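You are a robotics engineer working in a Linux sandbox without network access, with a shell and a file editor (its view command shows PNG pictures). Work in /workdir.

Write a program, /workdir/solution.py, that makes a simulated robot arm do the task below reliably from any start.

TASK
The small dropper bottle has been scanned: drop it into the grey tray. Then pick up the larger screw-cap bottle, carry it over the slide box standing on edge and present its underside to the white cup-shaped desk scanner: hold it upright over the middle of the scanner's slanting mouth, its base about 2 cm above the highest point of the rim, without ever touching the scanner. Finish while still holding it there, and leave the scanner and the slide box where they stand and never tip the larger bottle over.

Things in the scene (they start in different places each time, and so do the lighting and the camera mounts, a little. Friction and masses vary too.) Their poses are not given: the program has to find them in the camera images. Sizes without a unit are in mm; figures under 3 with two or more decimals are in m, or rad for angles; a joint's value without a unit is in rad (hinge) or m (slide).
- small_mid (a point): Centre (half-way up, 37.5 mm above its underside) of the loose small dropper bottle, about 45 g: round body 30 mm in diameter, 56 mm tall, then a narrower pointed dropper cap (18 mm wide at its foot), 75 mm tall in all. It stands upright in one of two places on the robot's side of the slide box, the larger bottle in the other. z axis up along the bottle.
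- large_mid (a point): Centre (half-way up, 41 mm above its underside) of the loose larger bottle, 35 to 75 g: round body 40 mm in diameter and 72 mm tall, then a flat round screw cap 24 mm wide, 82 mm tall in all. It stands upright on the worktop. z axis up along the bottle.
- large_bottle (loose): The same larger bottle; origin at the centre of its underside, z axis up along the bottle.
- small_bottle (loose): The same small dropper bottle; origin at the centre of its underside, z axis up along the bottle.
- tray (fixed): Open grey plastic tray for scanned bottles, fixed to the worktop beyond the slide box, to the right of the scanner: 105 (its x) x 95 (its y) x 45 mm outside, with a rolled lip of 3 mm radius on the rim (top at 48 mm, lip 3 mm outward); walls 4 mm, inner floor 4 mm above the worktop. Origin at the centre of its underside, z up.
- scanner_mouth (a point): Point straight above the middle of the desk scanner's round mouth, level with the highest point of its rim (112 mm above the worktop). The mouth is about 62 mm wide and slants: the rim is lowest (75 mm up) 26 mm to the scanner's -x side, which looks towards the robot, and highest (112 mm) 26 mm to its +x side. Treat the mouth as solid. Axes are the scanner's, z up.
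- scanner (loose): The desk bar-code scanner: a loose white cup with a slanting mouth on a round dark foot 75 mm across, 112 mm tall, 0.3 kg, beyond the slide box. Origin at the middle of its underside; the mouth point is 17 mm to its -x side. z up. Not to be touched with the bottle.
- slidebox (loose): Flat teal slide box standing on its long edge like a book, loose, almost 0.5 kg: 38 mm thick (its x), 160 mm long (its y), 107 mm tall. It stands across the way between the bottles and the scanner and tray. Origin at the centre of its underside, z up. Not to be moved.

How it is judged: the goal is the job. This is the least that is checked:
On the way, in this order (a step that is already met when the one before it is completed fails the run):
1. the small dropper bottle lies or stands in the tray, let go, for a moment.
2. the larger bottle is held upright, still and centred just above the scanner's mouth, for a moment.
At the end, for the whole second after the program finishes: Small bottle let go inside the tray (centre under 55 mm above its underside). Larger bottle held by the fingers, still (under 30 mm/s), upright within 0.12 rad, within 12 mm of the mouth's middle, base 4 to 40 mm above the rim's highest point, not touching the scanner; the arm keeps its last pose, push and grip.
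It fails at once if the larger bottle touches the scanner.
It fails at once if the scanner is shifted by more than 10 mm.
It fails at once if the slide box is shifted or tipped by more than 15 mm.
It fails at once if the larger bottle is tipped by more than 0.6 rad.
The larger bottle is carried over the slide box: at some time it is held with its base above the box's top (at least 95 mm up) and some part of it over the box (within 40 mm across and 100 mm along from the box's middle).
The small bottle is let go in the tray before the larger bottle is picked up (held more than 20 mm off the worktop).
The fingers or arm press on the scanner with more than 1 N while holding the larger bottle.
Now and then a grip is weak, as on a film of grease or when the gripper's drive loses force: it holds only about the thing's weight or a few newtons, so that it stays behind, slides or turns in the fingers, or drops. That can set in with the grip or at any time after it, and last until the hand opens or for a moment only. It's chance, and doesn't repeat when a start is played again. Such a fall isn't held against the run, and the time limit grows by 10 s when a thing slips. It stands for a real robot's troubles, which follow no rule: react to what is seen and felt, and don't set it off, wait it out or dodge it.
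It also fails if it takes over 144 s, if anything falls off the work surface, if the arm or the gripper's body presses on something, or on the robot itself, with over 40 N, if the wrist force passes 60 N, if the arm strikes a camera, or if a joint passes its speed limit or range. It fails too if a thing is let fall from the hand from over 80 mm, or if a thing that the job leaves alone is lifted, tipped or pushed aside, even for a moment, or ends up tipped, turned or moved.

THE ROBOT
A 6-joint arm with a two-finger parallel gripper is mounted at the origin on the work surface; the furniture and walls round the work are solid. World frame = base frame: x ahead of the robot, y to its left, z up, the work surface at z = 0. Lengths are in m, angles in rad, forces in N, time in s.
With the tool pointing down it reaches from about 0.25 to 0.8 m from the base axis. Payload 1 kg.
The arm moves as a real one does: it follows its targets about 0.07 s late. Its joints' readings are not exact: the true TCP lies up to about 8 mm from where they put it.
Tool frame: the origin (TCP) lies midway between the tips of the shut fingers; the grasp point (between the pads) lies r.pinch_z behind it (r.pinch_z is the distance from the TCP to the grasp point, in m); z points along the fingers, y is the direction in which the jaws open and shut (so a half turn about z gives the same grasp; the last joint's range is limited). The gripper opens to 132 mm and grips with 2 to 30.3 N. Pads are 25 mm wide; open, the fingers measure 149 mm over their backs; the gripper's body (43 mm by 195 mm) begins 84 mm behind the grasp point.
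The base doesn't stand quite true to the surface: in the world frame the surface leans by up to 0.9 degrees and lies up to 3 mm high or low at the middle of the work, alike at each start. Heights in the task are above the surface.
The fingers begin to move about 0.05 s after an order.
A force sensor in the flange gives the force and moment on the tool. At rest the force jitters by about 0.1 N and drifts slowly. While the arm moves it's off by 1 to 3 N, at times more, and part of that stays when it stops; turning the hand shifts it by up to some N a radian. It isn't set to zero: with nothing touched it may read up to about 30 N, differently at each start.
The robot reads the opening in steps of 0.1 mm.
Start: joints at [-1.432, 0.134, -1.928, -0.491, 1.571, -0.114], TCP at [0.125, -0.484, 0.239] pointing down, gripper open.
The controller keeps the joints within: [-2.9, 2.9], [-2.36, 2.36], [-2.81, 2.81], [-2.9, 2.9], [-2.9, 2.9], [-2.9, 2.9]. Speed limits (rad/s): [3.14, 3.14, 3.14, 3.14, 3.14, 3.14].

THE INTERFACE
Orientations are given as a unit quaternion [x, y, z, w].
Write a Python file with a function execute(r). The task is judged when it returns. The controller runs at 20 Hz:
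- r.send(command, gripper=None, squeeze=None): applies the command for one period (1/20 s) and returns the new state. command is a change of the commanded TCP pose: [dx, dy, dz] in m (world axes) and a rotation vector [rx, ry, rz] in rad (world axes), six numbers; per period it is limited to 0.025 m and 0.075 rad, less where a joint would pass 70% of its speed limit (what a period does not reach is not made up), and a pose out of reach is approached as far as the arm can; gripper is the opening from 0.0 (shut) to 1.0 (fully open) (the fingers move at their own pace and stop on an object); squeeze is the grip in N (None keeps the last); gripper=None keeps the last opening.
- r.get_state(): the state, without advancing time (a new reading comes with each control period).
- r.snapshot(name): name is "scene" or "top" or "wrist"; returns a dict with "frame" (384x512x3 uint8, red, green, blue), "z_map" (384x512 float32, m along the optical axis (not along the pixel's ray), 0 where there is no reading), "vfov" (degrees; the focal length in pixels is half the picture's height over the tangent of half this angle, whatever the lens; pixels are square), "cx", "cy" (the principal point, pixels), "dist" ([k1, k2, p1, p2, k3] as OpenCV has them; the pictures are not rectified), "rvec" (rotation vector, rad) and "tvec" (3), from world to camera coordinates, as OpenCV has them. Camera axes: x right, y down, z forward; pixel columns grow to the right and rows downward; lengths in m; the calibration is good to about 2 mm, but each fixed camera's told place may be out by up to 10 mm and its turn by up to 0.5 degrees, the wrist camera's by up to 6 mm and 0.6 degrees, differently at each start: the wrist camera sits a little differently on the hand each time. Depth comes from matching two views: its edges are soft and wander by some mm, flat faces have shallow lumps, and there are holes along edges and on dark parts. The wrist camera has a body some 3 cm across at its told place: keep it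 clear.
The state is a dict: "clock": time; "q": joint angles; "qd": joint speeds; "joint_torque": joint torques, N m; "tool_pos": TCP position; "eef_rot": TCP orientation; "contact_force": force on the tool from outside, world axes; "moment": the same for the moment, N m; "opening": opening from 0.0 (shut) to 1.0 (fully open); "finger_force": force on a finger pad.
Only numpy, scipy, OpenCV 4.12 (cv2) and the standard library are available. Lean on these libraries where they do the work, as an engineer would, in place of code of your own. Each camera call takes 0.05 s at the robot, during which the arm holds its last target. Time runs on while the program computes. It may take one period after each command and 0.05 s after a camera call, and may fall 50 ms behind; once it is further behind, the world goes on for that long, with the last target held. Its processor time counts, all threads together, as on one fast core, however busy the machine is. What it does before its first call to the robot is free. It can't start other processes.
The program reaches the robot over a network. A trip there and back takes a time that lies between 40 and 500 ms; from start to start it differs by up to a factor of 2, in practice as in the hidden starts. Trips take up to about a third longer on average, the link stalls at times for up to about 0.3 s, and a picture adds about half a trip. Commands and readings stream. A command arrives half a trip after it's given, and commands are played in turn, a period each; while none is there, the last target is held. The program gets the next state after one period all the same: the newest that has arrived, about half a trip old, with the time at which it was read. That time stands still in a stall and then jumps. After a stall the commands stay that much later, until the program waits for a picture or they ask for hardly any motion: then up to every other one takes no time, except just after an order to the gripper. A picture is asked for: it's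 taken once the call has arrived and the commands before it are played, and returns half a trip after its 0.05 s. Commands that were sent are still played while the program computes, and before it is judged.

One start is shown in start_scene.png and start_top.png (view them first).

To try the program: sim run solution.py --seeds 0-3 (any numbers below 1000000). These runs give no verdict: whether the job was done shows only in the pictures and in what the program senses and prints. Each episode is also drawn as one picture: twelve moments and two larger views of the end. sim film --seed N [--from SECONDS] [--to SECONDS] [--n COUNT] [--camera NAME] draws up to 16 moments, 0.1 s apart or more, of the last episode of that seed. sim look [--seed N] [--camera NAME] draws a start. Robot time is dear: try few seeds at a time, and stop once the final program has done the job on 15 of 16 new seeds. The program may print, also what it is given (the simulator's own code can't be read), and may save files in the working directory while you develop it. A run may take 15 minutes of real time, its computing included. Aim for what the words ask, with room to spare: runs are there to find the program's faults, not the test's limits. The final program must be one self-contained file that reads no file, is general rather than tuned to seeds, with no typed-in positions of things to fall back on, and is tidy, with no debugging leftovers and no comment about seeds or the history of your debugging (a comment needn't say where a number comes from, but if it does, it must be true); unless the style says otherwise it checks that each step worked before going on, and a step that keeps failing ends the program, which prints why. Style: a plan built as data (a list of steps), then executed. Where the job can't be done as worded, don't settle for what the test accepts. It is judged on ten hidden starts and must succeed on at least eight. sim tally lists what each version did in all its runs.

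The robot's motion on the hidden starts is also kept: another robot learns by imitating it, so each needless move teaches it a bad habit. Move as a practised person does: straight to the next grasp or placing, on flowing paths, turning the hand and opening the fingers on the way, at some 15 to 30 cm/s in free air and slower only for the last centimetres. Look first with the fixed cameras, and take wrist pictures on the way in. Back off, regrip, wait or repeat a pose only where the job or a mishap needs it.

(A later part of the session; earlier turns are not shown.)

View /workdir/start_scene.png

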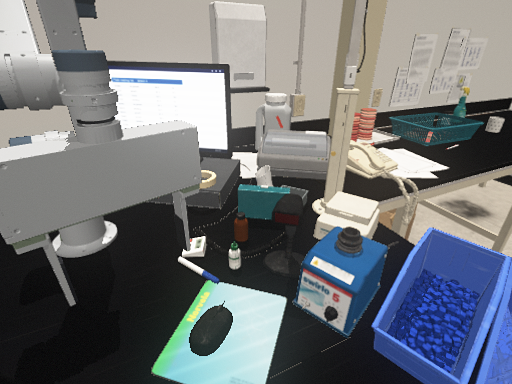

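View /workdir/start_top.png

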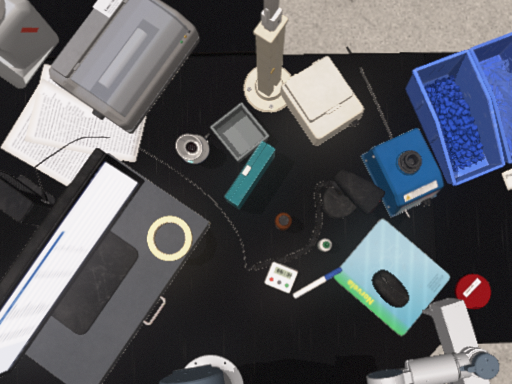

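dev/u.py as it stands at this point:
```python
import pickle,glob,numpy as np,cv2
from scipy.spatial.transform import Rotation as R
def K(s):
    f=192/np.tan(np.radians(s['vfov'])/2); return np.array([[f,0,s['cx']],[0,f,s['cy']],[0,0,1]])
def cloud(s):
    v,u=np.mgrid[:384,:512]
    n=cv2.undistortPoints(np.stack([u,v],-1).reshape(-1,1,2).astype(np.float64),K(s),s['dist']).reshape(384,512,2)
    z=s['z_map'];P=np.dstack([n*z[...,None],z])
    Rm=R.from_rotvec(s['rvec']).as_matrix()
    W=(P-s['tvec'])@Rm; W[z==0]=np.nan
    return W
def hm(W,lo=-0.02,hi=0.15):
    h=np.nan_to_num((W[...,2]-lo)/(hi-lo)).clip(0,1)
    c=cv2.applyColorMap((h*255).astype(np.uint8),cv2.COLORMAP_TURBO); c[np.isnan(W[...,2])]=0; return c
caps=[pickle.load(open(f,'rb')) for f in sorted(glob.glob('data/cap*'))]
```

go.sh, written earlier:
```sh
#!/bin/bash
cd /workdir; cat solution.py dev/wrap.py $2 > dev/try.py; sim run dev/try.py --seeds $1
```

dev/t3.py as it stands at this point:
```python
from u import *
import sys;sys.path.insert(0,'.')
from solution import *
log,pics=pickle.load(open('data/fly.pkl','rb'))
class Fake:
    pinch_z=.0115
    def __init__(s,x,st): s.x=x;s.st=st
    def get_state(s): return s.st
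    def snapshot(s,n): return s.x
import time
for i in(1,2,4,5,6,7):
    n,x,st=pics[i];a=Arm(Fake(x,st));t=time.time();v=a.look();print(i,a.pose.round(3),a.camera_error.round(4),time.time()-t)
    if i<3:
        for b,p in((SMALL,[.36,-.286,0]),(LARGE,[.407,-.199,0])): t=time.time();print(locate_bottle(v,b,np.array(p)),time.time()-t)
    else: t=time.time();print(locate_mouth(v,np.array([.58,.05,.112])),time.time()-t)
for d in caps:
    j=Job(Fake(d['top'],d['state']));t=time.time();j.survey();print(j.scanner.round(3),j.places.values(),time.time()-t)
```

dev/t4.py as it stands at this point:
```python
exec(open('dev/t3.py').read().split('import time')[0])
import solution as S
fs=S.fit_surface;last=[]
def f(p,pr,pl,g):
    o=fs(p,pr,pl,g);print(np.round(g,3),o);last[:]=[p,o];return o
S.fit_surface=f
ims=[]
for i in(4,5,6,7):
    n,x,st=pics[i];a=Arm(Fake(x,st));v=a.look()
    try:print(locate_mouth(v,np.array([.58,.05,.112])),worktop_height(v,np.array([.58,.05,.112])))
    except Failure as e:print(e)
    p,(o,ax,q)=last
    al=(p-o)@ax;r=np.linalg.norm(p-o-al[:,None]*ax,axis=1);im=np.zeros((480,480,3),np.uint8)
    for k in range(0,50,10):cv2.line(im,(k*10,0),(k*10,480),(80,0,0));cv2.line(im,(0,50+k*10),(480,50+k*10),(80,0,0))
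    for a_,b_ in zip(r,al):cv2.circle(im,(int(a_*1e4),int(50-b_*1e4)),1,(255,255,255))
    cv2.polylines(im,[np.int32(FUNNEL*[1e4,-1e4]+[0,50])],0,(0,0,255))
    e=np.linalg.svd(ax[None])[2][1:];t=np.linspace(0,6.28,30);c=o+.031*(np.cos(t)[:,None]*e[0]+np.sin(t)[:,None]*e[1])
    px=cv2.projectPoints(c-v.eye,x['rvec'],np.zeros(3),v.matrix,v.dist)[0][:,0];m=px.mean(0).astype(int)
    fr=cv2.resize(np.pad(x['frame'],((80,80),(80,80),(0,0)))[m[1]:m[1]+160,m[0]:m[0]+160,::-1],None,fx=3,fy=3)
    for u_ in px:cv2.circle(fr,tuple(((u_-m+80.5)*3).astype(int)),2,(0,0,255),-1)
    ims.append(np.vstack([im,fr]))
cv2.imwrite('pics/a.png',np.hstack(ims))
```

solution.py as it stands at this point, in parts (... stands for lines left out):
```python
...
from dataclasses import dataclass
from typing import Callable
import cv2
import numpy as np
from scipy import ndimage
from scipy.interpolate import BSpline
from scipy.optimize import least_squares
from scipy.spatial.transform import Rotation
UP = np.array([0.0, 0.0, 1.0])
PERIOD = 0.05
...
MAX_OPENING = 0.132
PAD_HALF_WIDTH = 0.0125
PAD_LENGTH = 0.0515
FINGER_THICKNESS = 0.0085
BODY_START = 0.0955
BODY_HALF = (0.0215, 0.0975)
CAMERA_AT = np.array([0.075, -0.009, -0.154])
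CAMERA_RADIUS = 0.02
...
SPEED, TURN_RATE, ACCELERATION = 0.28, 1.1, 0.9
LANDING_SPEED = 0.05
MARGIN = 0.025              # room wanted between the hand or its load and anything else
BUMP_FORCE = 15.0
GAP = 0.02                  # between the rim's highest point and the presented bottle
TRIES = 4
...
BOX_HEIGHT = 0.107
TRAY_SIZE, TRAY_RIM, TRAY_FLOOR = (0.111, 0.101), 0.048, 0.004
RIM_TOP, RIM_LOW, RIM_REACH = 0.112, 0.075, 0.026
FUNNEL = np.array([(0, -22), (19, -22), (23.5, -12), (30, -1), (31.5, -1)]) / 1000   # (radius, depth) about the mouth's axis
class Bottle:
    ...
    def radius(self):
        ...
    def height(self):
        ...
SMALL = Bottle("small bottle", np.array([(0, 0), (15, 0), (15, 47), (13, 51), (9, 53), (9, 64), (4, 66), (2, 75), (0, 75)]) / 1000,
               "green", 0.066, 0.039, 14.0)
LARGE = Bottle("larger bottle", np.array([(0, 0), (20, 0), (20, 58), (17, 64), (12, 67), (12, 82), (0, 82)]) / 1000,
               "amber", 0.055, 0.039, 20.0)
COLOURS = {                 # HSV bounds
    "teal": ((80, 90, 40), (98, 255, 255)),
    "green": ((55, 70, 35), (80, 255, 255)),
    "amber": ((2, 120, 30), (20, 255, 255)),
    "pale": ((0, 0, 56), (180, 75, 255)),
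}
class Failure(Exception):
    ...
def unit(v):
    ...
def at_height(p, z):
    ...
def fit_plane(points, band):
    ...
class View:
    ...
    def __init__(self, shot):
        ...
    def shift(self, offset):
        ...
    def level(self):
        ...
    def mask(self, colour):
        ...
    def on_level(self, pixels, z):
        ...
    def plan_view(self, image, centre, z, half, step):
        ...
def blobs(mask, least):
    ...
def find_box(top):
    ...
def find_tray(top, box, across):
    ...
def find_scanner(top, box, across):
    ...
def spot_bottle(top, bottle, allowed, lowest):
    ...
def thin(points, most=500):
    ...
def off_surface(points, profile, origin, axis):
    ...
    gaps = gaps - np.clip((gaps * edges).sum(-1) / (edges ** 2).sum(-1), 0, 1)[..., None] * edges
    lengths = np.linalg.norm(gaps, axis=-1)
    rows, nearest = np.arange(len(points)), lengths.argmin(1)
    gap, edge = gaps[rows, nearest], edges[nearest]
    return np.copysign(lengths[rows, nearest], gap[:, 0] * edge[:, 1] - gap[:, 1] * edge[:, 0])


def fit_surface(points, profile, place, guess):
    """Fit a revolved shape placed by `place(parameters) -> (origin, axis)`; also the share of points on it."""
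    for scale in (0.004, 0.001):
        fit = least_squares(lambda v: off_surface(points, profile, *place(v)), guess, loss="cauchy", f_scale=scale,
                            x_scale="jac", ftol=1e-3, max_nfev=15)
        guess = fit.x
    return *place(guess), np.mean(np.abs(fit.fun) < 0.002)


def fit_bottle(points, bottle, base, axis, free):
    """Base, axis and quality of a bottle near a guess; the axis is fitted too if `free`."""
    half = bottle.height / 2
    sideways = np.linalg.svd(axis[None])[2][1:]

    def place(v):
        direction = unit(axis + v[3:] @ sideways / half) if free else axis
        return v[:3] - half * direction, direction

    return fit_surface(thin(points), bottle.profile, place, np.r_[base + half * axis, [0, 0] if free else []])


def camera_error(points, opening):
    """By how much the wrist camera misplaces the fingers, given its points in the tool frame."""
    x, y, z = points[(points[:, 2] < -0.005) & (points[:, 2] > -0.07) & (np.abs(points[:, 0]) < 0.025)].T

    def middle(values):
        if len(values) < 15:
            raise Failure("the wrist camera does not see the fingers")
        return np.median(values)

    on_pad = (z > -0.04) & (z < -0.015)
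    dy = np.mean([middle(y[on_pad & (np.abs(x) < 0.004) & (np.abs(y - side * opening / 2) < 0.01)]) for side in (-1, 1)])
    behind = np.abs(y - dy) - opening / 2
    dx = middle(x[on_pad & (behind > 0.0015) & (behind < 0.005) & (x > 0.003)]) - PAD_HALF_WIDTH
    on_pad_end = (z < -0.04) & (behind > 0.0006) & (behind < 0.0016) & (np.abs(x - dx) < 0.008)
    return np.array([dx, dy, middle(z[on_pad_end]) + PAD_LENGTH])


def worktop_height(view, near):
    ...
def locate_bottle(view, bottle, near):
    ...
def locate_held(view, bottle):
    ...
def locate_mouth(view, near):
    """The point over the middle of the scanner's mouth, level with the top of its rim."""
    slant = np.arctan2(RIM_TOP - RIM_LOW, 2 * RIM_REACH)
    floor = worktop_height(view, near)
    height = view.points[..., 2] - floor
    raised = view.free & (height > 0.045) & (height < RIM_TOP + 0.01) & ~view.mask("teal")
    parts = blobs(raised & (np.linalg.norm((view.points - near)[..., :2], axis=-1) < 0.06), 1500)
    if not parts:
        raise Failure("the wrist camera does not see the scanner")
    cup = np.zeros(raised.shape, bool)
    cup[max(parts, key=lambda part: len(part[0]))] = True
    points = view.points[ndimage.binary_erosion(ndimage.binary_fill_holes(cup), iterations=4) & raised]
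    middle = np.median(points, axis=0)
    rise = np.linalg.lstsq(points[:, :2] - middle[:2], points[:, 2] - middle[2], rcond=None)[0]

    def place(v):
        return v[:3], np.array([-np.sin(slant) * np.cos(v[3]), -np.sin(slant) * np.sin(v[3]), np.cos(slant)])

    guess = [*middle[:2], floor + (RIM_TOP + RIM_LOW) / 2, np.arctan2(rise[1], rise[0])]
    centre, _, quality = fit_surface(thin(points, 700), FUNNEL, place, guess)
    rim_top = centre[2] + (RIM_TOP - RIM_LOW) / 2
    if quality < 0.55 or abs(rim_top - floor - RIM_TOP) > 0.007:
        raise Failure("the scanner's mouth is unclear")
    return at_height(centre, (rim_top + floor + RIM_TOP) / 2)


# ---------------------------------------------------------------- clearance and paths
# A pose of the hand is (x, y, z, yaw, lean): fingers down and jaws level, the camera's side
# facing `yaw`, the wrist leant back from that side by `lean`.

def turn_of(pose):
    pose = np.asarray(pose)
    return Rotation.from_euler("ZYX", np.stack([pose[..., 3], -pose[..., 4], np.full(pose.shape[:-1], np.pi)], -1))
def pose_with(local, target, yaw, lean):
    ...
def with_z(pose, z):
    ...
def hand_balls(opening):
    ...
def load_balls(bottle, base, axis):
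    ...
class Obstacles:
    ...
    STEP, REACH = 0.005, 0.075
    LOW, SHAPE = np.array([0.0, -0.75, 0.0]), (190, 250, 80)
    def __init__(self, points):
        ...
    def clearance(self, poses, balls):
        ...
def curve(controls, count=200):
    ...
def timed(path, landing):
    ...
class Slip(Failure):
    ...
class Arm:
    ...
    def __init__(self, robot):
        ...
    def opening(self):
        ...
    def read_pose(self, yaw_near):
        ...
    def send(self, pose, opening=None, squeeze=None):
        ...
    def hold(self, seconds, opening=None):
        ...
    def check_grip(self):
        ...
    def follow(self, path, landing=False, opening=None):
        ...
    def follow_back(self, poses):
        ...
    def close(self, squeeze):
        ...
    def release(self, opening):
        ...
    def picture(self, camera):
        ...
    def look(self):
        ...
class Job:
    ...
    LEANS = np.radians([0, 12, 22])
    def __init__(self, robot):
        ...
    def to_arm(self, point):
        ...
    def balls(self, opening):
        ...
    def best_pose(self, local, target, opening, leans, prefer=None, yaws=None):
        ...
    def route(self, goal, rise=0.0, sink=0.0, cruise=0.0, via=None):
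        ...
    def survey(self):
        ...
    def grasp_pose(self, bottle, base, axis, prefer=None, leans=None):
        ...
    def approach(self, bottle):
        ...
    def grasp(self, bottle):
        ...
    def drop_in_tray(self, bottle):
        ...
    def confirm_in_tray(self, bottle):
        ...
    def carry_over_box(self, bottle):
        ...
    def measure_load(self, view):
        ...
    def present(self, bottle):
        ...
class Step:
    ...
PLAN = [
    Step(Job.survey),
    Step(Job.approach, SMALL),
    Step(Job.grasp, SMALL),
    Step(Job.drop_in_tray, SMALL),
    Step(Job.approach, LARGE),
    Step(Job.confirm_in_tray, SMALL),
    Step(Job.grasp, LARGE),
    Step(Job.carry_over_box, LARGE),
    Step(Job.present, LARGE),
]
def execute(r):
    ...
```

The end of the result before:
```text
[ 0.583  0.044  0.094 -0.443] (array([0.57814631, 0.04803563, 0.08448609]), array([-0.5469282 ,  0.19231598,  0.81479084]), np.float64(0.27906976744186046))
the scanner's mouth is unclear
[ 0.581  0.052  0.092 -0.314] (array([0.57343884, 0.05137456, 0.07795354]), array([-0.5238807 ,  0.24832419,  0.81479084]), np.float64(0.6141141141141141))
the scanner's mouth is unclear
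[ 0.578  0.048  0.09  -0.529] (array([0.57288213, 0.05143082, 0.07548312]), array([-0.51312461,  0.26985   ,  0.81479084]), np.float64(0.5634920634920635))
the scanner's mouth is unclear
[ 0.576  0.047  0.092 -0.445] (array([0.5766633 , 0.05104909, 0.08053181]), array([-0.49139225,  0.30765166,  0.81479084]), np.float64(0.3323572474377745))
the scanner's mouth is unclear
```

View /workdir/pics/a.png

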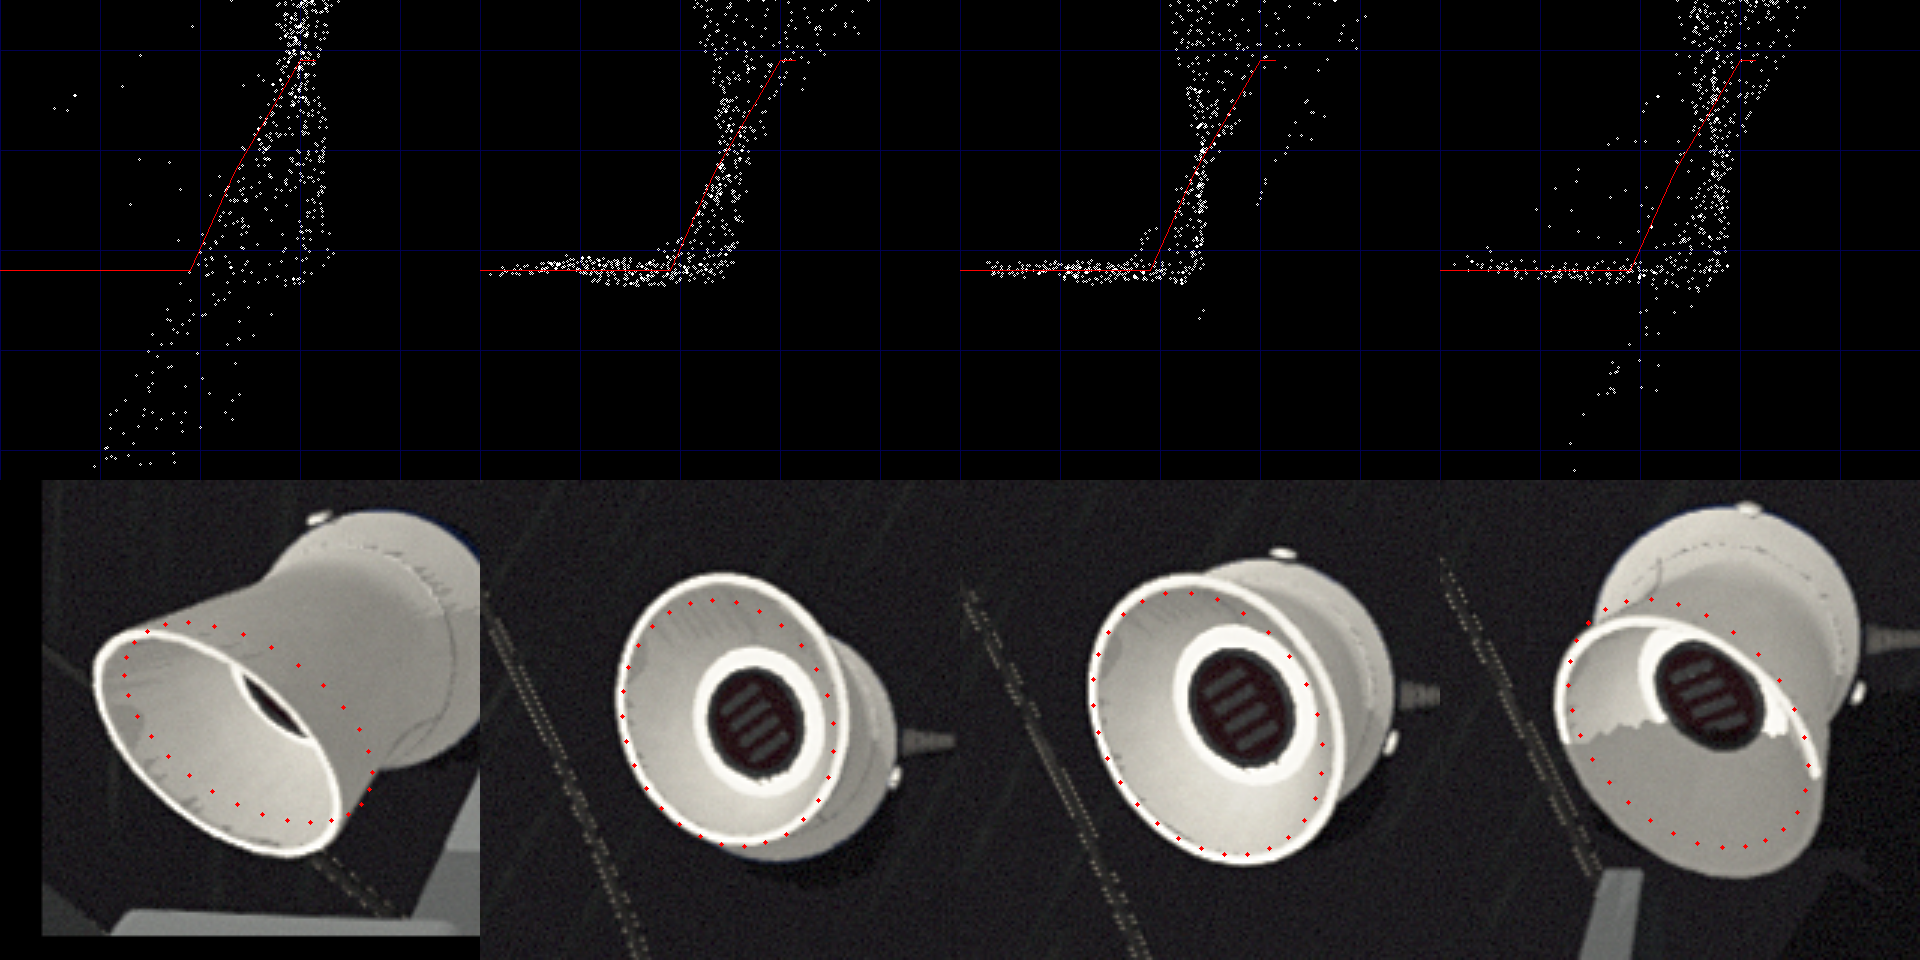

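```bash
cd /workdir; python3 - <<'E'
import re
s=open('solution.py').read()
s=re.sub(r"FUNNEL = .*\n","RIM_RADIUS = 0.0305\n",s)
a=s.index("    cup = np.zeros(raised.shape");b=s.index("# ---------------------------------------------------------------- clearance")
s=s[:a]+'''    points = view.points[max(parts, key=lambda part: len(part[0]))].astype(float)

    def normal(yaw):
        return np.array([-np.sin(slant) * np.cos(yaw), -np.sin(slant) * np.sin(yaw), np.cos(slant)])

    def crest(yaw, band):
        """The points that a plane of the mouth's slant meets first: at the right yaw, the whole rim."""
        along = points @ normal(yaw)
        return points[along > np.percentile(along, 99.5) - band]

    def off_rim(v):
        along = (rim - v[:3]) @ normal(v[3])
        radial = np.linalg.norm(rim - v[:3] - along[:, None] * normal(v[3]), axis=1)
        return np.r_[along, radial - RIM_RADIUS]

    yaw = max(np.radians(np.arange(0, 360, 3)), key=lambda yaw: np.linalg.det(np.cov(crest(yaw, 0.002)[:, :2].T)))
    rim = crest(yaw, 0.003)
    fit = least_squares(off_rim, [*rim.mean(0), yaw], loss="soft_l1", f_scale=0.0015, x_scale="jac")
    centre = fit.x[:3]
    sectors = np.unique(np.arctan2(*(rim - centre)[:, :2].T) // (np.pi / 6))
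    if len(sectors) < 8 or np.median(np.abs(fit.fun)) > 0.002 or abs(centre[2] - floor - (RIM_TOP + RIM_LOW) / 2) > 0.007:
        raise Failure("the scanner's mouth is unclear")
    return at_height(centre, floor + RIM_TOP)


'''+s[b:]
# fold the surface fit into the bottle fit
a=s.index("def fit_surface");b=s.index("def camera_error")
s=s[:a]+'''def fit_bottle(points, bottle, base, axis, free):
    """Base and axis of a bottle near a guess, and the share of the points on it. The axis is kept unless `free`."""
    points, half = thin(points), bottle.height / 2
    sideways = np.linalg.svd(axis[None])[2][1:]

    def place(v):
        direction = unit(axis + v[3:] @ sideways / half) if free else axis
        return v[:3] - half * direction, direction

    guess = np.r_[base + half * axis, [0, 0] if free else []]
    for scale in (0.004, 0.001):
        fit = least_squares(lambda v: off_surface(points, bottle.profile, *place(v)), guess, loss="cauchy",
                            f_scale=scale, x_scale="jac", ftol=1e-3, max_nfev=15)
        guess = fit.x
    return *place(guess), np.mean(np.abs(fit.fun) < 0.002)


'''+s[b:]
open('solution.py','w').write(s)
E
cat > dev/rim.py <<'E'
import solution as S
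from u import *
def rimpic(v,x,near):
    ls=S.least_squares;last=[]
    def f(*a,**k):
        o=ls(*a,**k);last.append(o);return o
    S.least_squares=f
    import time;t=time.time()
    try:m=S.locate_mouth(v,near)
    except S.Failure as e:m=e
    S.least_squares=ls;o=last[0].x[:3];yaw=last[0].x[3];sl=np.arctan2(37,52)
    print(m,'z',round(o[2]-S.worktop_height(v,near),4),'res',np.median(abs(last[0].fun)).round(4),len(last[0].fun),round(time.time()-t,3))
    ax=np.array([-np.sin(sl)*np.cos(yaw),-np.sin(sl)*np.sin(yaw),np.cos(sl)])
    e=np.linalg.svd(ax[None])[2][1:];t=np.linspace(0,6.28,30);c=o+.031*(np.cos(t)[:,None]*e[0]+np.sin(t)[:,None]*e[1])
    px=cv2.projectPoints(c-v.eye,x['rvec'],np.zeros(3),v.matrix,v.dist)[0][:,0];m=px.mean(0).astype(int)
    fr=cv2.resize(np.pad(x['frame'],((80,80),(80,80),(0,0)))[m[1]:m[1]+160,m[0]:m[0]+160,::-1],None,fx=3,fy=3)
    for u_ in px:cv2.circle(fr,tuple(((u_-m+80.5)*3).astype(int)),2,(0,0,255),-1)
    return fr
E
cat > dev/t4.py <<'E'
exec(open('dev/t3.py').read().split('import time')[0])
from rim import rimpic
cv2.imwrite('pics/a.png',np.hstack([rimpic(Arm(Fake(*pics[i][1:])).look(),pics[i][1],np.array([.58,.05,.112])) for i in(4,5,6,7)]))
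E
python3 dev/t4.py;python3 dev/t3.py | tail -6
```

View /workdir/pics/a.png

```text
[0.5759666  0.05025702 0.1121668 ] z 0.0906 res 0.0008 2400 0.055
[0.57577164 0.04937697 0.1101659 ] z 0.0893 res 0.0006 1730 0.047
[0.57562659 0.049677   0.10818298] z 0.0903 res 0.0007 1952 0.032
[0.57607775 0.04997761 0.11049623] z 0.0906 res 0.0007 2324 0.033
[0.587 0.026 0.112] dict_values([array([ 0.38923782, -0.19188748,  0.        ]), array([ 0.34923932, -0.30210882,  0.        ])]) 0.2407054901123047
[0.58  0.05  0.112] dict_values([array([ 0.3604719 , -0.28565234,  0.        ]), array([ 0.40668029, -0.19864793,  0.        ])]) 0.19512200355529785
[0.573 0.04  0.112] dict_values([array([ 0.37101632, -0.27592239,  0.        ]), array([ 0.39958793, -0.17427316,  0.        ])]) 0.18861961364746094
[0.575 0.023 0.112] dict_values([array([ 0.32285556, -0.2672416 ,  0.        ]), array([ 0.3936249 , -0.15586294,  0.        ])]) 0.18568658828735352
[0.57  0.051 0.112] dict_values([array([ 0.32779038, -0.27311051,  0.        ]), array([ 0.39326969, -0.17906734,  0.        ])]) 0.189300537109375
[0.553 0.032 0.112] dict_values([array([ 0.3892138 , -0.17178202,  0.        ]), array([ 0.35144258, -0.28836465,  0.        ])]) 0.18397164344787598
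```

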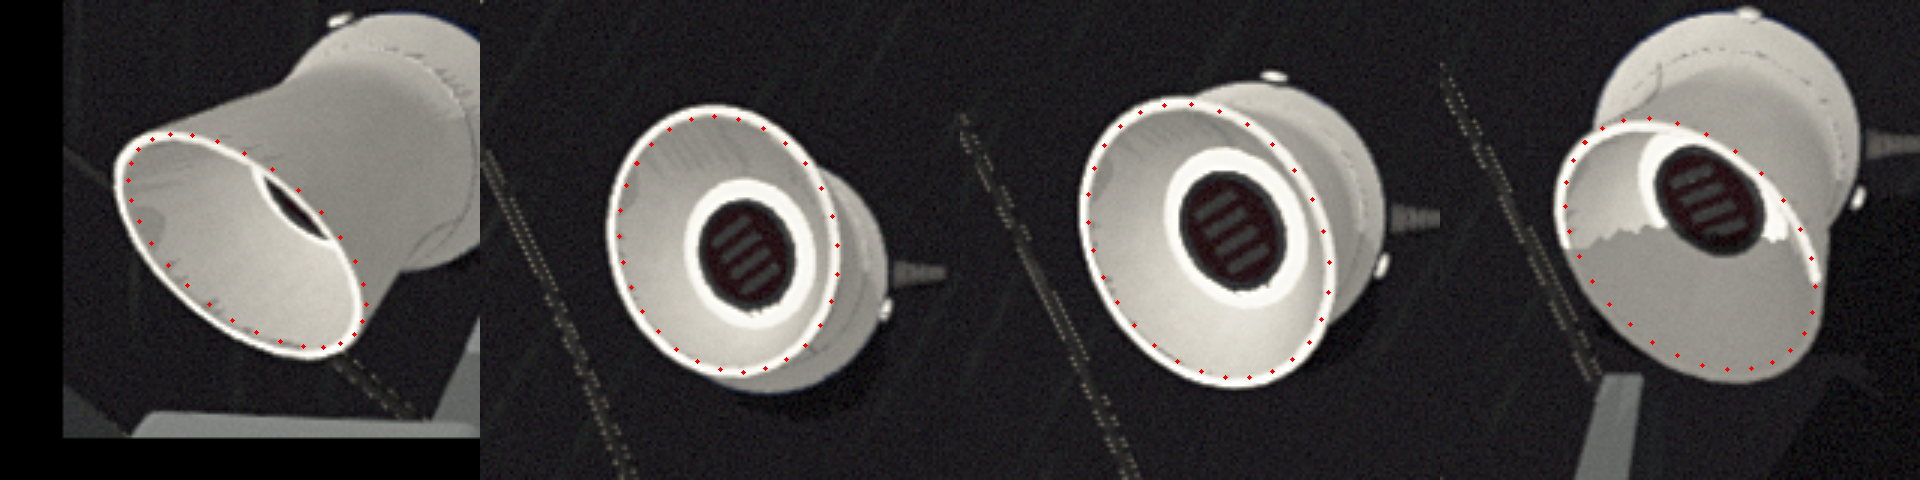

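```bash
cd /workdir; python3 - <<'E'
s=open('solution.py').read()
s=s.replace('''    if len(sectors) < 8 or np.median(np.abs(fit.fun)) > 0.002 or abs(centre[2] - floor - (RIM_TOP + RIM_LOW) / 2) > 0.007:
        raise Failure("the scanner's mouth is unclear")
    return at_height(centre, floor + RIM_TOP)''','''    sunk = (floor + (RIM_TOP + RIM_LOW) / 2 - centre[2]) / np.cos(slant)     # soft depth rounds the thin rim off
    if len(sectors) < 8 or np.median(np.abs(fit.fun)) > 0.002 or not -0.004 < sunk < 0.012:
        raise Failure("the scanner's mouth is unclear")
    return at_height(centre + sunk * normal(fit.x[3]), floor + RIM_TOP)''')
open('solution.py','w').write(s)
E
dev/go.sh 0-2
```

```text
seed 0: ran (18.82 s, 0.21 s of it while the program computed)
  peaks (forces smoothed over 0.04 s; joint_speed as a share of its limit): {'wrist_N': 1.25, 'joint_speed': 0.36}
  printed:
       2.92 camera_error [-0.003, 0.0024, -0.0007]
       2.92 locate_bottle ([0.3555, -0.2877, -0.0058], [0.0, 0.0, 1.0])
       4.47 grasp [0.3573, -0.2892, 0.022] [-38.  12.] w 29.7 f 14.0
       7.28 release [0.628, -0.081, 0.03] [ 8. 12.]
       9.93 locate_bottle ([0.3973, -0.2015, -0.0051], [0.0, 0.0, 1.0])
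      12.02 grasp [0.3973, -0.2015, 0.0224] [-27.   0.] w 39.6 f 20.0
            expected ([0.0, -0.0, 0.0275], [-0.0, 0.0, -1.0])
      14.55 locate_held ([0.0021, 0.0006, 0.0256], [-0.0013, 0.0094, -1.0])
      14.62 locate_mouth [0.5736, 0.0504, 0.1095]
            expected ([0.0021, 0.0006, 0.0256], [-0.0013, 0.0094, -1.0])
      16.27 locate_held ([0.0029, -0.0005, 0.0259], [-0.0054, 0.0196, -0.9998])
      end 16.3 19487602615 offset [-0.005, -0.0021, -0.0058] scanner [0.5748, 0.048, 0.1062] pose [21.  0.]
seed 1: ran (21.38 s, 0.46 s of it while the program computed)
  peaks (forces smoothed over 0.04 s; joint_speed as a share of its limit): {'wrist_N': 1.58, 'joint_speed': 0.35}
  printed:
       3.67 camera_error [-0.0025, -0.0035, -0.0006]
       3.73 locate_bottle ([0.3254, -0.2835, -0.005], [0.0, 0.0, 1.0])
       5.52 grasp [0.3254, -0.2835, 0.0225] [-20.   0.] w 29.7 f 14.0
       8.18 release [0.6199, -0.0875, 0.0305] [-8.  0.]
      10.94 locate_bottle ([0.3979, -0.1731, -0.0041], [0.0, 0.0, 1.0])
      13.54 grasp [0.3979, -0.1731, 0.0234] [-13.   0.] w 39.6 f 20.0
            expected ([0.0, -0.0, 0.0275], [0.0, 0.0, -1.0])
      16.12 locate_held ([0.0019, 0.0007, 0.0264], [-0.007, 0.0073, -0.9999])
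      16.18 locate_mouth [0.5828, 0.005, 0.1101]
            expected ([0.0019, 0.0007, 0.0264], [-0.007, 0.0073, -0.9999])
      18.13 locate_held ([0.0028, 0.0001, 0.0267], [-0.008, 0.0054, -1.0])
      end 18.1 19488421769 offset [0.0025, -0.0162, -0.005] scanner [0.5774, 0.0071, 0.107] pose [16.  0.]
seed 2: ran (20.86 s, 0.53 s of it while the program computed)
  peaks (forces smoothed over 0.04 s; joint_speed as a share of its limit): {'wrist_N': 1.36, 'joint_speed': 0.36}
  printed:
       3.37 camera_error [-0.004, 0.0011, 0.0009]
       3.43 locate_bottle ([0.359, -0.2816, -0.0047], [0.0, 0.0, 1.0])
       5.09 grasp [0.3609, -0.2831, 0.023] [-37.  12.] w 29.7 f 14.0
       7.88 release [0.6098, -0.0876, 0.031] [22. 12.]
      10.86 locate_bottle ([0.3887, -0.1807, -0.0041], [0.0, 0.0, 1.0])
      13.26 grasp [0.3887, -0.1807, 0.0234] [-25.   0.] w 39.6 f 20.0
            expected ([0.0, -0.0, 0.0275], [0.0, 0.0, -1.0])
      15.99 locate_held ([0.0008, 0.0018, 0.0259], [-0.0041, 0.0025, -1.0])
      16.05 locate_mouth [0.5623, 0.0348, 0.1104]
            expected ([0.0008, 0.0018, 0.0259], [-0.0041, 0.0025, -1.0])
      17.89 locate_held ([0.0014, -0.0001, 0.0277], [-0.0002, 0.0065, -1.0])
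      end 17.9 19489110839 offset [-0.0121, -0.0057, -0.0047] scanner [0.5607, 0.0348, 0.1073] pose [28.  0.]
seed 0 drawn, picture: /workdir/pics/film_10_0.png
seed 1 drawn, picture: /workdir/pics/film_10_1.png
seed 2 drawn, picture: /workdir/pics/film_10_2.png
3 run
```

```bash
cd /workdir; cat > dev/show.py <<'E'
from u import *
import sys
fs=sorted(glob.glob('data/run_*'));fs=[f for f in fs if any(a in f for a in sys.argv[1:])] if len(sys.argv[1])>3 else fs[-int(sys.argv[1]):]
rows=[]
for f in fs:
    d=pickle.load(open(f,'rb'));w=[p for p in d['pics'] if p[0]=='wrist'][-4:]
    ims=[cv2.resize(p[1]['frame'][...,::-1],(384,288)) for p in w];ims+=[ims[0]*0]*(4-len(ims))
    ims.append(cv2.resize(d['pics'][-2][1]['frame'][110:230,190:350,::-1],(384,288),interpolation=cv2.INTER_CUBIC))
    rows.append(np.hstack(ims))
cv2.imwrite('pics/a.png',np.vstack(rows))
E
python3 dev/show.py 3
cat > dev/traj.py <<'E'
from u import *
import sys
f=[f for f in sorted(glob.glob('data/run_*')) if sys.argv[1] in f][-1];d=pickle.load(open(f,'rb'));pi={p[3]:p[0] for p in d['pics']}
lo,hi=map(float,sys.argv[2:4]);k=int(sys.argv[4])
for i,(c,g,s) in enumerate(d['log']):
    if i in pi and lo<s['clock']<hi:print('PIC',pi[i])
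    if lo<s['clock']<hi and (i%k==0 or g is not None): print('%5.2f'%s['clock'],(s['tool_pos']*1000).round(),'v %.2f'%(np.linalg.norm(c[:3])*20),'w %.1f f %.1f'%(s['opening']*132,s['finger_force']),(s['contact_force']-d['log'][0][2]['contact_force']).round(1),'' if g is None else 'G%.2f'%g)
E
python3 dev/traj.py 19487602615 0 20 3
```

View /workdir/pics/a.png

View /workdir/pics/film_10_0.png

```text
PIC top
 0.57 [ 125. -484.  238.] v 0.01 w 132.0 f 0.0 [0. 0. 0.] 
 0.75 [ 125. -484.  238.] v 0.10 w 132.0 f 0.0 [0.1 0.  0.5] 
 0.88 [ 125. -484.  238.] v 0.22 w 132.0 f 0.0 [0.  0.1 0.3] 
 1.02 [ 126. -485.  239.] v 0.25 w 132.0 f 0.0 [0.3 0.  0.2] 
 1.20 [ 140. -473.  232.] v 0.25 w 132.0 f 0.0 [-0.4  0.3 -0.2] G0.50
 1.34 [ 159. -455.  220.] v 0.25 w 132.0 f 0.0 [-2.   0.4 -1.7] 
 1.50 [ 185. -436.  208.] v 0.25 w 132.0 f 0.0 [-1.6  0.9 -0.2] 
 1.62 [ 207. -417.  196.] v 0.25 w 120.5 f 0.0 [-2.2  0.7  0.5] 
 1.79 [ 237. -393.  183.] v 0.25 w 81.9 f 0.0 [-3.9  0.2 -1. ] 
 1.93 [ 261. -373.  170.] v 0.24 w 67.0 f 0.0 [-2.3  0.  -0.7] 
 2.09 [ 291. -349.  154.] v 0.14 w 66.1 f 0.0 [-4.  -0.4 -1.1] 
 2.25 [ 319. -326.  139.] v 0.03 w 65.9 f 0.0 [-4.3 -0.8 -0.2] 
PIC wrist
 2.97 [ 363. -288.  111.] v 0.01 w 65.9 f 0.0 [-5.2 -1.  -0.8] 
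 3.12 [ 362. -288.  111.] v 0.11 w 65.9 f 0.0 [-4.8 -1.2 -1.4] 
 3.27 [ 362. -287.  111.] v 0.21 w 65.9 f 0.0 [-5.1 -1.  -1.4] 
 3.42 [ 363. -288.  109.] v 0.14 w 65.9 f 0.0 [-5.4 -1.2 -0.5] 
 3.57 [ 361. -288.   94.] v 0.09 w 65.9 f 0.0 [-5.2 -1.9 -0.3] 
 3.72 [ 358. -288.   62.] v 0.03 w 65.9 f 0.0 [-5.5 -1.3 -1.5] 
 3.84 [ 356. -285.   40.] v 0.00 w 65.9 f 0.0 [-4.9 -0.8 -1.1] G0.00
 4.02 [ 356. -285.   24.] v 0.00 w 65.9 f 0.0 [-5.7 -0.1 -1. ] 
 4.17 [ 357. -287.   21.] v 0.00 w 65.9 f 0.0 [-5.5 -1.  -1.3] 
 4.32 [ 357. -288.   22.] v 0.00 w 49.3 f 0.0 [-5.1 -0.4 -1.5] 
 4.47 [ 357. -289.   22.] v 0.00 w 29.7 f 14.0 [-5.2 -0.3 -2.1] 
 4.60 [ 357. -289.   22.] v 0.07 w 29.7 f 14.0 [-5.1 -0.5 -1.9] 
 4.77 [ 357. -289.   22.] v 0.20 w 29.7 f 14.0 [-5.5 -0.7 -2. ] 
 4.92 [ 357. -289.   22.] v 0.28 w 29.7 f 14.0 [-5.3 -0.5 -2.1] 
 5.07 [ 358. -290.   31.] v 0.27 w 29.7 f 14.0 [-5.  -1.5 -4. ] 
 5.22 [ 359. -291.   62.] v 0.22 w 29.7 f 14.0 [-4.2 -1.9 -3. ] 
 5.38 [ 360. -287.  103.] v 0.23 w 29.7 f 14.0 [-5.8 -0.6 -2.4] 
 5.49 [ 368. -282.  135.] v 0.24 w 29.7 f 14.0 [-6.3 -2.1 -1. ] 
 5.66 [ 390. -267.  164.] v 0.24 w 29.7 f 14.0 [-5.9 -1.4 -0.5] 
 5.82 [ 418. -245.  167.] v 0.24 w 29.7 f 14.0 [-6.6 -2.7 -1.4] 
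 5.97 [ 449. -221.  166.] v 0.24 w 29.7 f 14.0 [-6.9 -2.9 -1.2] 
 6.12 [ 477. -200.  166.] v 0.24 w 29.7 f 14.0 [-8.1 -2.5 -1.7] 
 6.27 [ 504. -179.  166.] v 0.24 w 29.7 f 14.0 [-9.6 -4.1 -1.8] 
 6.42 [ 533. -157.  166.] v 0.22 w 29.7 f 14.0 [-10.2  -3.5  -2.7] 
 6.56 [ 560. -137.  166.] v 0.27 w 29.7 f 14.0 [-10.8  -6.   -2.2] 
 6.72 [ 590. -114.  166.] v 0.24 w 29.7 f 14.0 [-8.6 -5.7 -0.5] 
 6.88 [614. -97. 149.] v 0.14 w 29.7 f 14.0 [-8.4 -5.6  0.7] 
 7.02 [623. -89. 111.] v 0.08 w 29.7 f 14.0 [-9.3 -5.5 -1. ] 
 7.17 [626. -86.  71.] v 0.03 w 29.7 f 14.0 [-9.9 -4.9 -1.7] 
 7.32 [627. -85.  50.] v 0.00 w 29.7 f 14.0 [-9.2 -5.4 -1.7] G0.35
 7.45 [628. -84.  38.] v 0.00 w 29.7 f 14.0 [-9.4 -5.3 -1.6] 
 7.62 [628. -82.  31.] v 0.01 w 29.7 f 14.0 [-9.4 -5.5 -2.2] 
 7.73 [628. -82.  31.] v 0.11 w 37.9 f 0.0 [-9.3 -5.4 -1.1] 
 7.92 [628. -81.  31.] v 0.22 w 45.8 f 0.0 [-9.3 -5.3 -1.2] 
 8.05 [628. -81.  31.] v 0.19 w 46.1 f 0.0 [-9.1 -5.5 -1.3] 
 8.21 [628. -81.  43.] v 0.24 w 46.1 f 0.0 [-10.6  -5.   -1.9] G0.58
 8.36 [630. -82.  77.] v 0.24 w 46.1 f 0.0 [-9.6 -7.3 -1.6] 
 8.49 [624. -82. 104.] v 0.24 w 46.1 f 0.0 [-8.6 -4.5 -0.7] 
 8.66 [594. -97. 120.] v 0.24 w 59.2 f 0.0 [-8.7 -6.6 -2.2] 
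 8.82 [ 559. -116.  126.] v 0.24 w 75.5 f 0.0 [-8.5 -3.7 -2.5] 
 8.96 [ 531. -131.  128.] v 0.24 w 76.0 f 0.0 [-8.6 -4.6 -0.8] 
 9.12 [ 498. -149.  128.] v 0.17 w 76.0 f 0.0 [-8.6 -3.6  0.2] 
 9.27 [ 466. -166.  127.] v 0.06 w 76.0 f 0.0 [-6.6 -2.5 -0.2] 
PIC top
10.52 [ 402. -201.  112.] v 0.01 w 76.0 f 0.0 [-6.6 -1.4  0.5] 
10.65 [ 402. -201.  112.] v 0.11 w 76.0 f 0.0 [-6.5 -1.4  0.7] 
10.80 [ 402. -201.  112.] v 0.21 w 76.0 f 0.0 [-6.6 -1.4  0.5] 
10.96 [ 402. -201.  110.] v 0.15 w 76.0 f 0.0 [-6.1 -1.4  0.7] 
11.10 [ 399. -202.   95.] v 0.09 w 76.0 f 0.0 [-7.  -2.5  0.4] 
11.24 [ 398. -202.   69.] v 0.03 w 76.0 f 0.0 [-7.  -1.1  0.4] 
11.40 [ 396. -201.   41.] v 0.00 w 76.0 f 0.0 [-6.9 -2.  -0.1] G0.00
11.57 [ 396. -201.   26.] v 0.00 w 76.0 f 0.0 [-7.1 -1.4  0.2] 
11.71 [ 396. -201.   22.] v 0.00 w 76.0 f 0.0 [-6.9 -1.6  0.6] 
11.86 [ 396. -201.   22.] v 0.00 w 61.0 f 0.0 [-6.8 -1.4  0.8] 
12.02 [ 396. -201.   22.] v 0.00 w 39.6 f 20.0 [-6.7 -1.6  0.7] 
12.16 [ 397. -201.   22.] v 0.07 w 39.6 f 20.0 [-6.9 -1.5  0.7] 
12.30 [ 396. -201.   22.] v 0.20 w 39.6 f 20.0 [-6.9 -1.6  0.6] 
12.46 [ 396. -201.   22.] v 0.28 w 39.6 f 20.0 [-7.2 -1.4 -0.3] 
12.60 [ 396. -201.   29.] v 0.27 w 39.6 f 20.0 [-6.5 -1.  -1. ] 
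12.77 [ 396. -201.   61.] v 0.25 w 39.6 f 20.0 [-7.8 -1.9 -1.1] 
12.90 [ 400. -198.   99.] v 0.24 w 39.6 f 20.0 [-7.5 -2.  -1.1] 
13.06 [ 409. -186.  140.] v 0.23 w 39.6 f 20.0 [-7.6 -2.3  0.2] 
13.21 [ 425. -165.  168.] v 0.21 w 39.6 f 20.0 [-7.6 -3.4  0.6] 
13.32 [ 441. -143.  177.] v 0.20 w 39.6 f 20.0 [-7.7 -3.9 -0. ] 
13.50 [ 464. -110.  177.] v 0.19 w 39.6 f 20.0 [-9.3 -3.3 -0.7] 
13.66 [484. -83. 177.] v 0.16 w 39.6 f 20.0 [-9.5 -4.8 -0.2] 
13.81 [501. -58. 177.] v 0.07 w 39.6 f 20.0 [-10.9  -6.2   0.1] 
13.96 [518. -35. 177.] v 0.01 w 39.6 f 20.0 [-11.8  -6.8   1. ] 
PIC wrist
14.72 [540.  -2. 174.] v 0.03 w 39.6 f 20.0 [-10.1  -8.2  -0.1] 
14.87 [540.  -1. 174.] v 0.15 w 39.6 f 20.0 [-10.3  -7.9  -0.3] 
15.00 [540.  -1. 174.] v 0.15 w 39.6 f 20.0 [-10.4  -8.2  -0.2] 
15.17 [543.   4. 174.] v 0.09 w 39.6 f 20.0 [-11.4  -8.   -0.1] 
15.32 [556.  24. 173.] v 0.03 w 39.6 f 20.0 [-11.2  -7.7  -0.7] 
15.47 [566.  42. 168.] v 0.00 w 39.6 f 20.0 [-10.1  -7.6   0.1] 
15.61 [570.  50. 160.] v 0.00 w 39.6 f 20.0 [-9.6 -7.6  0.2]
```

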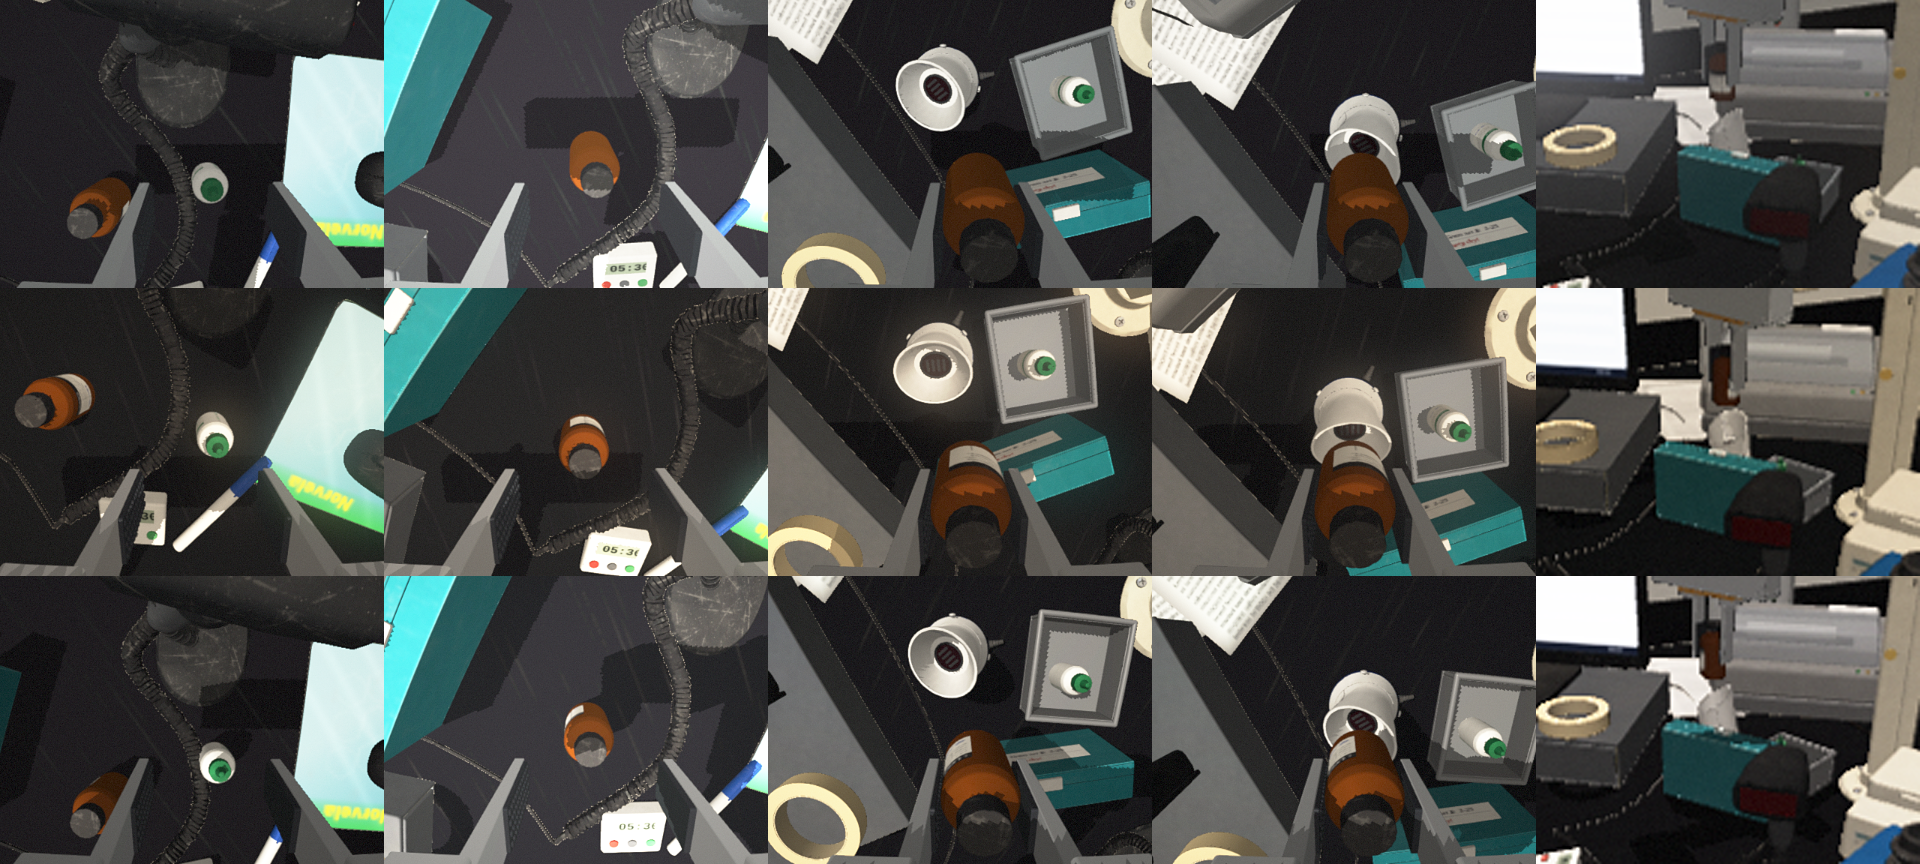

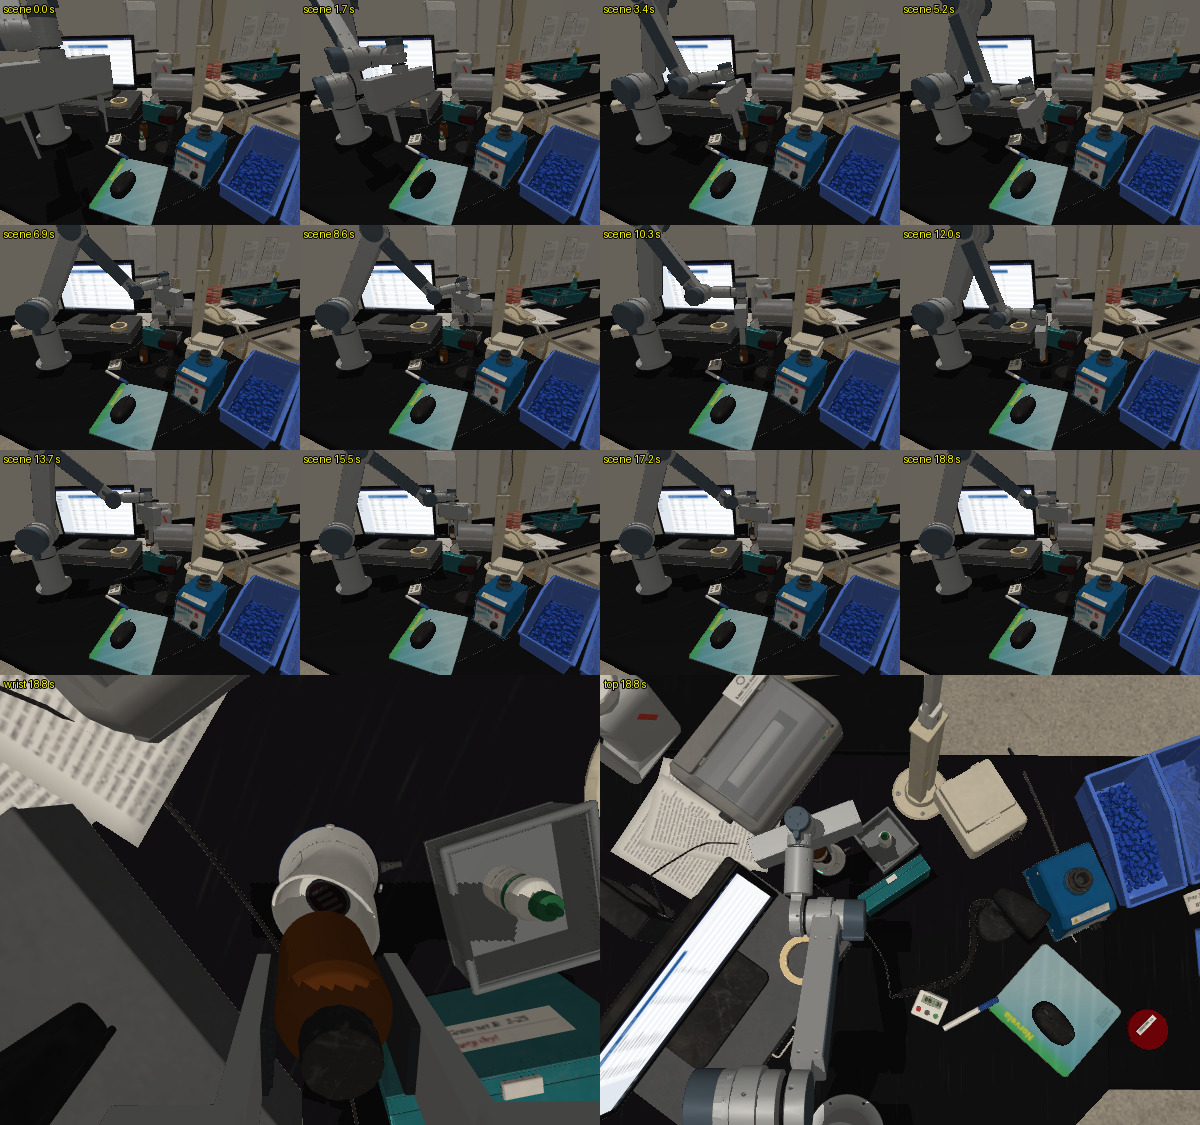

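```bash
cd /workdir; cat > dev/kin.py <<'E'
from u import *
from scipy.optimize import least_squares
S=[l[2] for l in pickle.load(open('data/fly.pkl','rb'))[0]]
for f in glob.glob('data/run_*'): S+=[l[2] for l in pickle.load(open(f,'rb'))['log']]
q=np.array([s['q'] for s in S]);p=np.array([s['tool_pos'] for s in S]);Z=R.from_quat([s['eef_rot'] for s in S]).as_matrix()[:,:,2]
e=np.c_[np.cos(q[:,0]),np.sin(q[:,0]),0*q[:,0]];n=np.c_[-e[:,1],e[:,0],0*q[:,0]];up=np.array([0,0,1.])
d=lambda a:np.sin(a)[:,None]*e+np.cos(a)[:,None]*up
a2=q[:,1];a3=a2-q[:,2];a4=a3+q[:,3]
cols=[up+0*e,d(a2),d(a3),d(a4),n,Z]
A=np.stack([c.ravel() for c in cols],1);x=np.linalg.lstsq(A,p.ravel(),rcond=None)[0];print(x,abs(A@x-p.ravel()).max(),abs((Z*d(a4)).sum(1)).max(),q.min(0),q.max(0))
E
python3 dev/kin.py
```

```text
[0.25078 0.36287 0.33133 0.15616 0.05676 0.2156 ] 1.2212453270876722e-15 4.996003610813204e-16 [-1.43179562  0.06644794 -2.51364255 -1.69592496  1.56840955 -0.71490494] [-0.01104515  0.82436671 -1.66035093 -0.49060921  1.80594355 -0.06775859]
```

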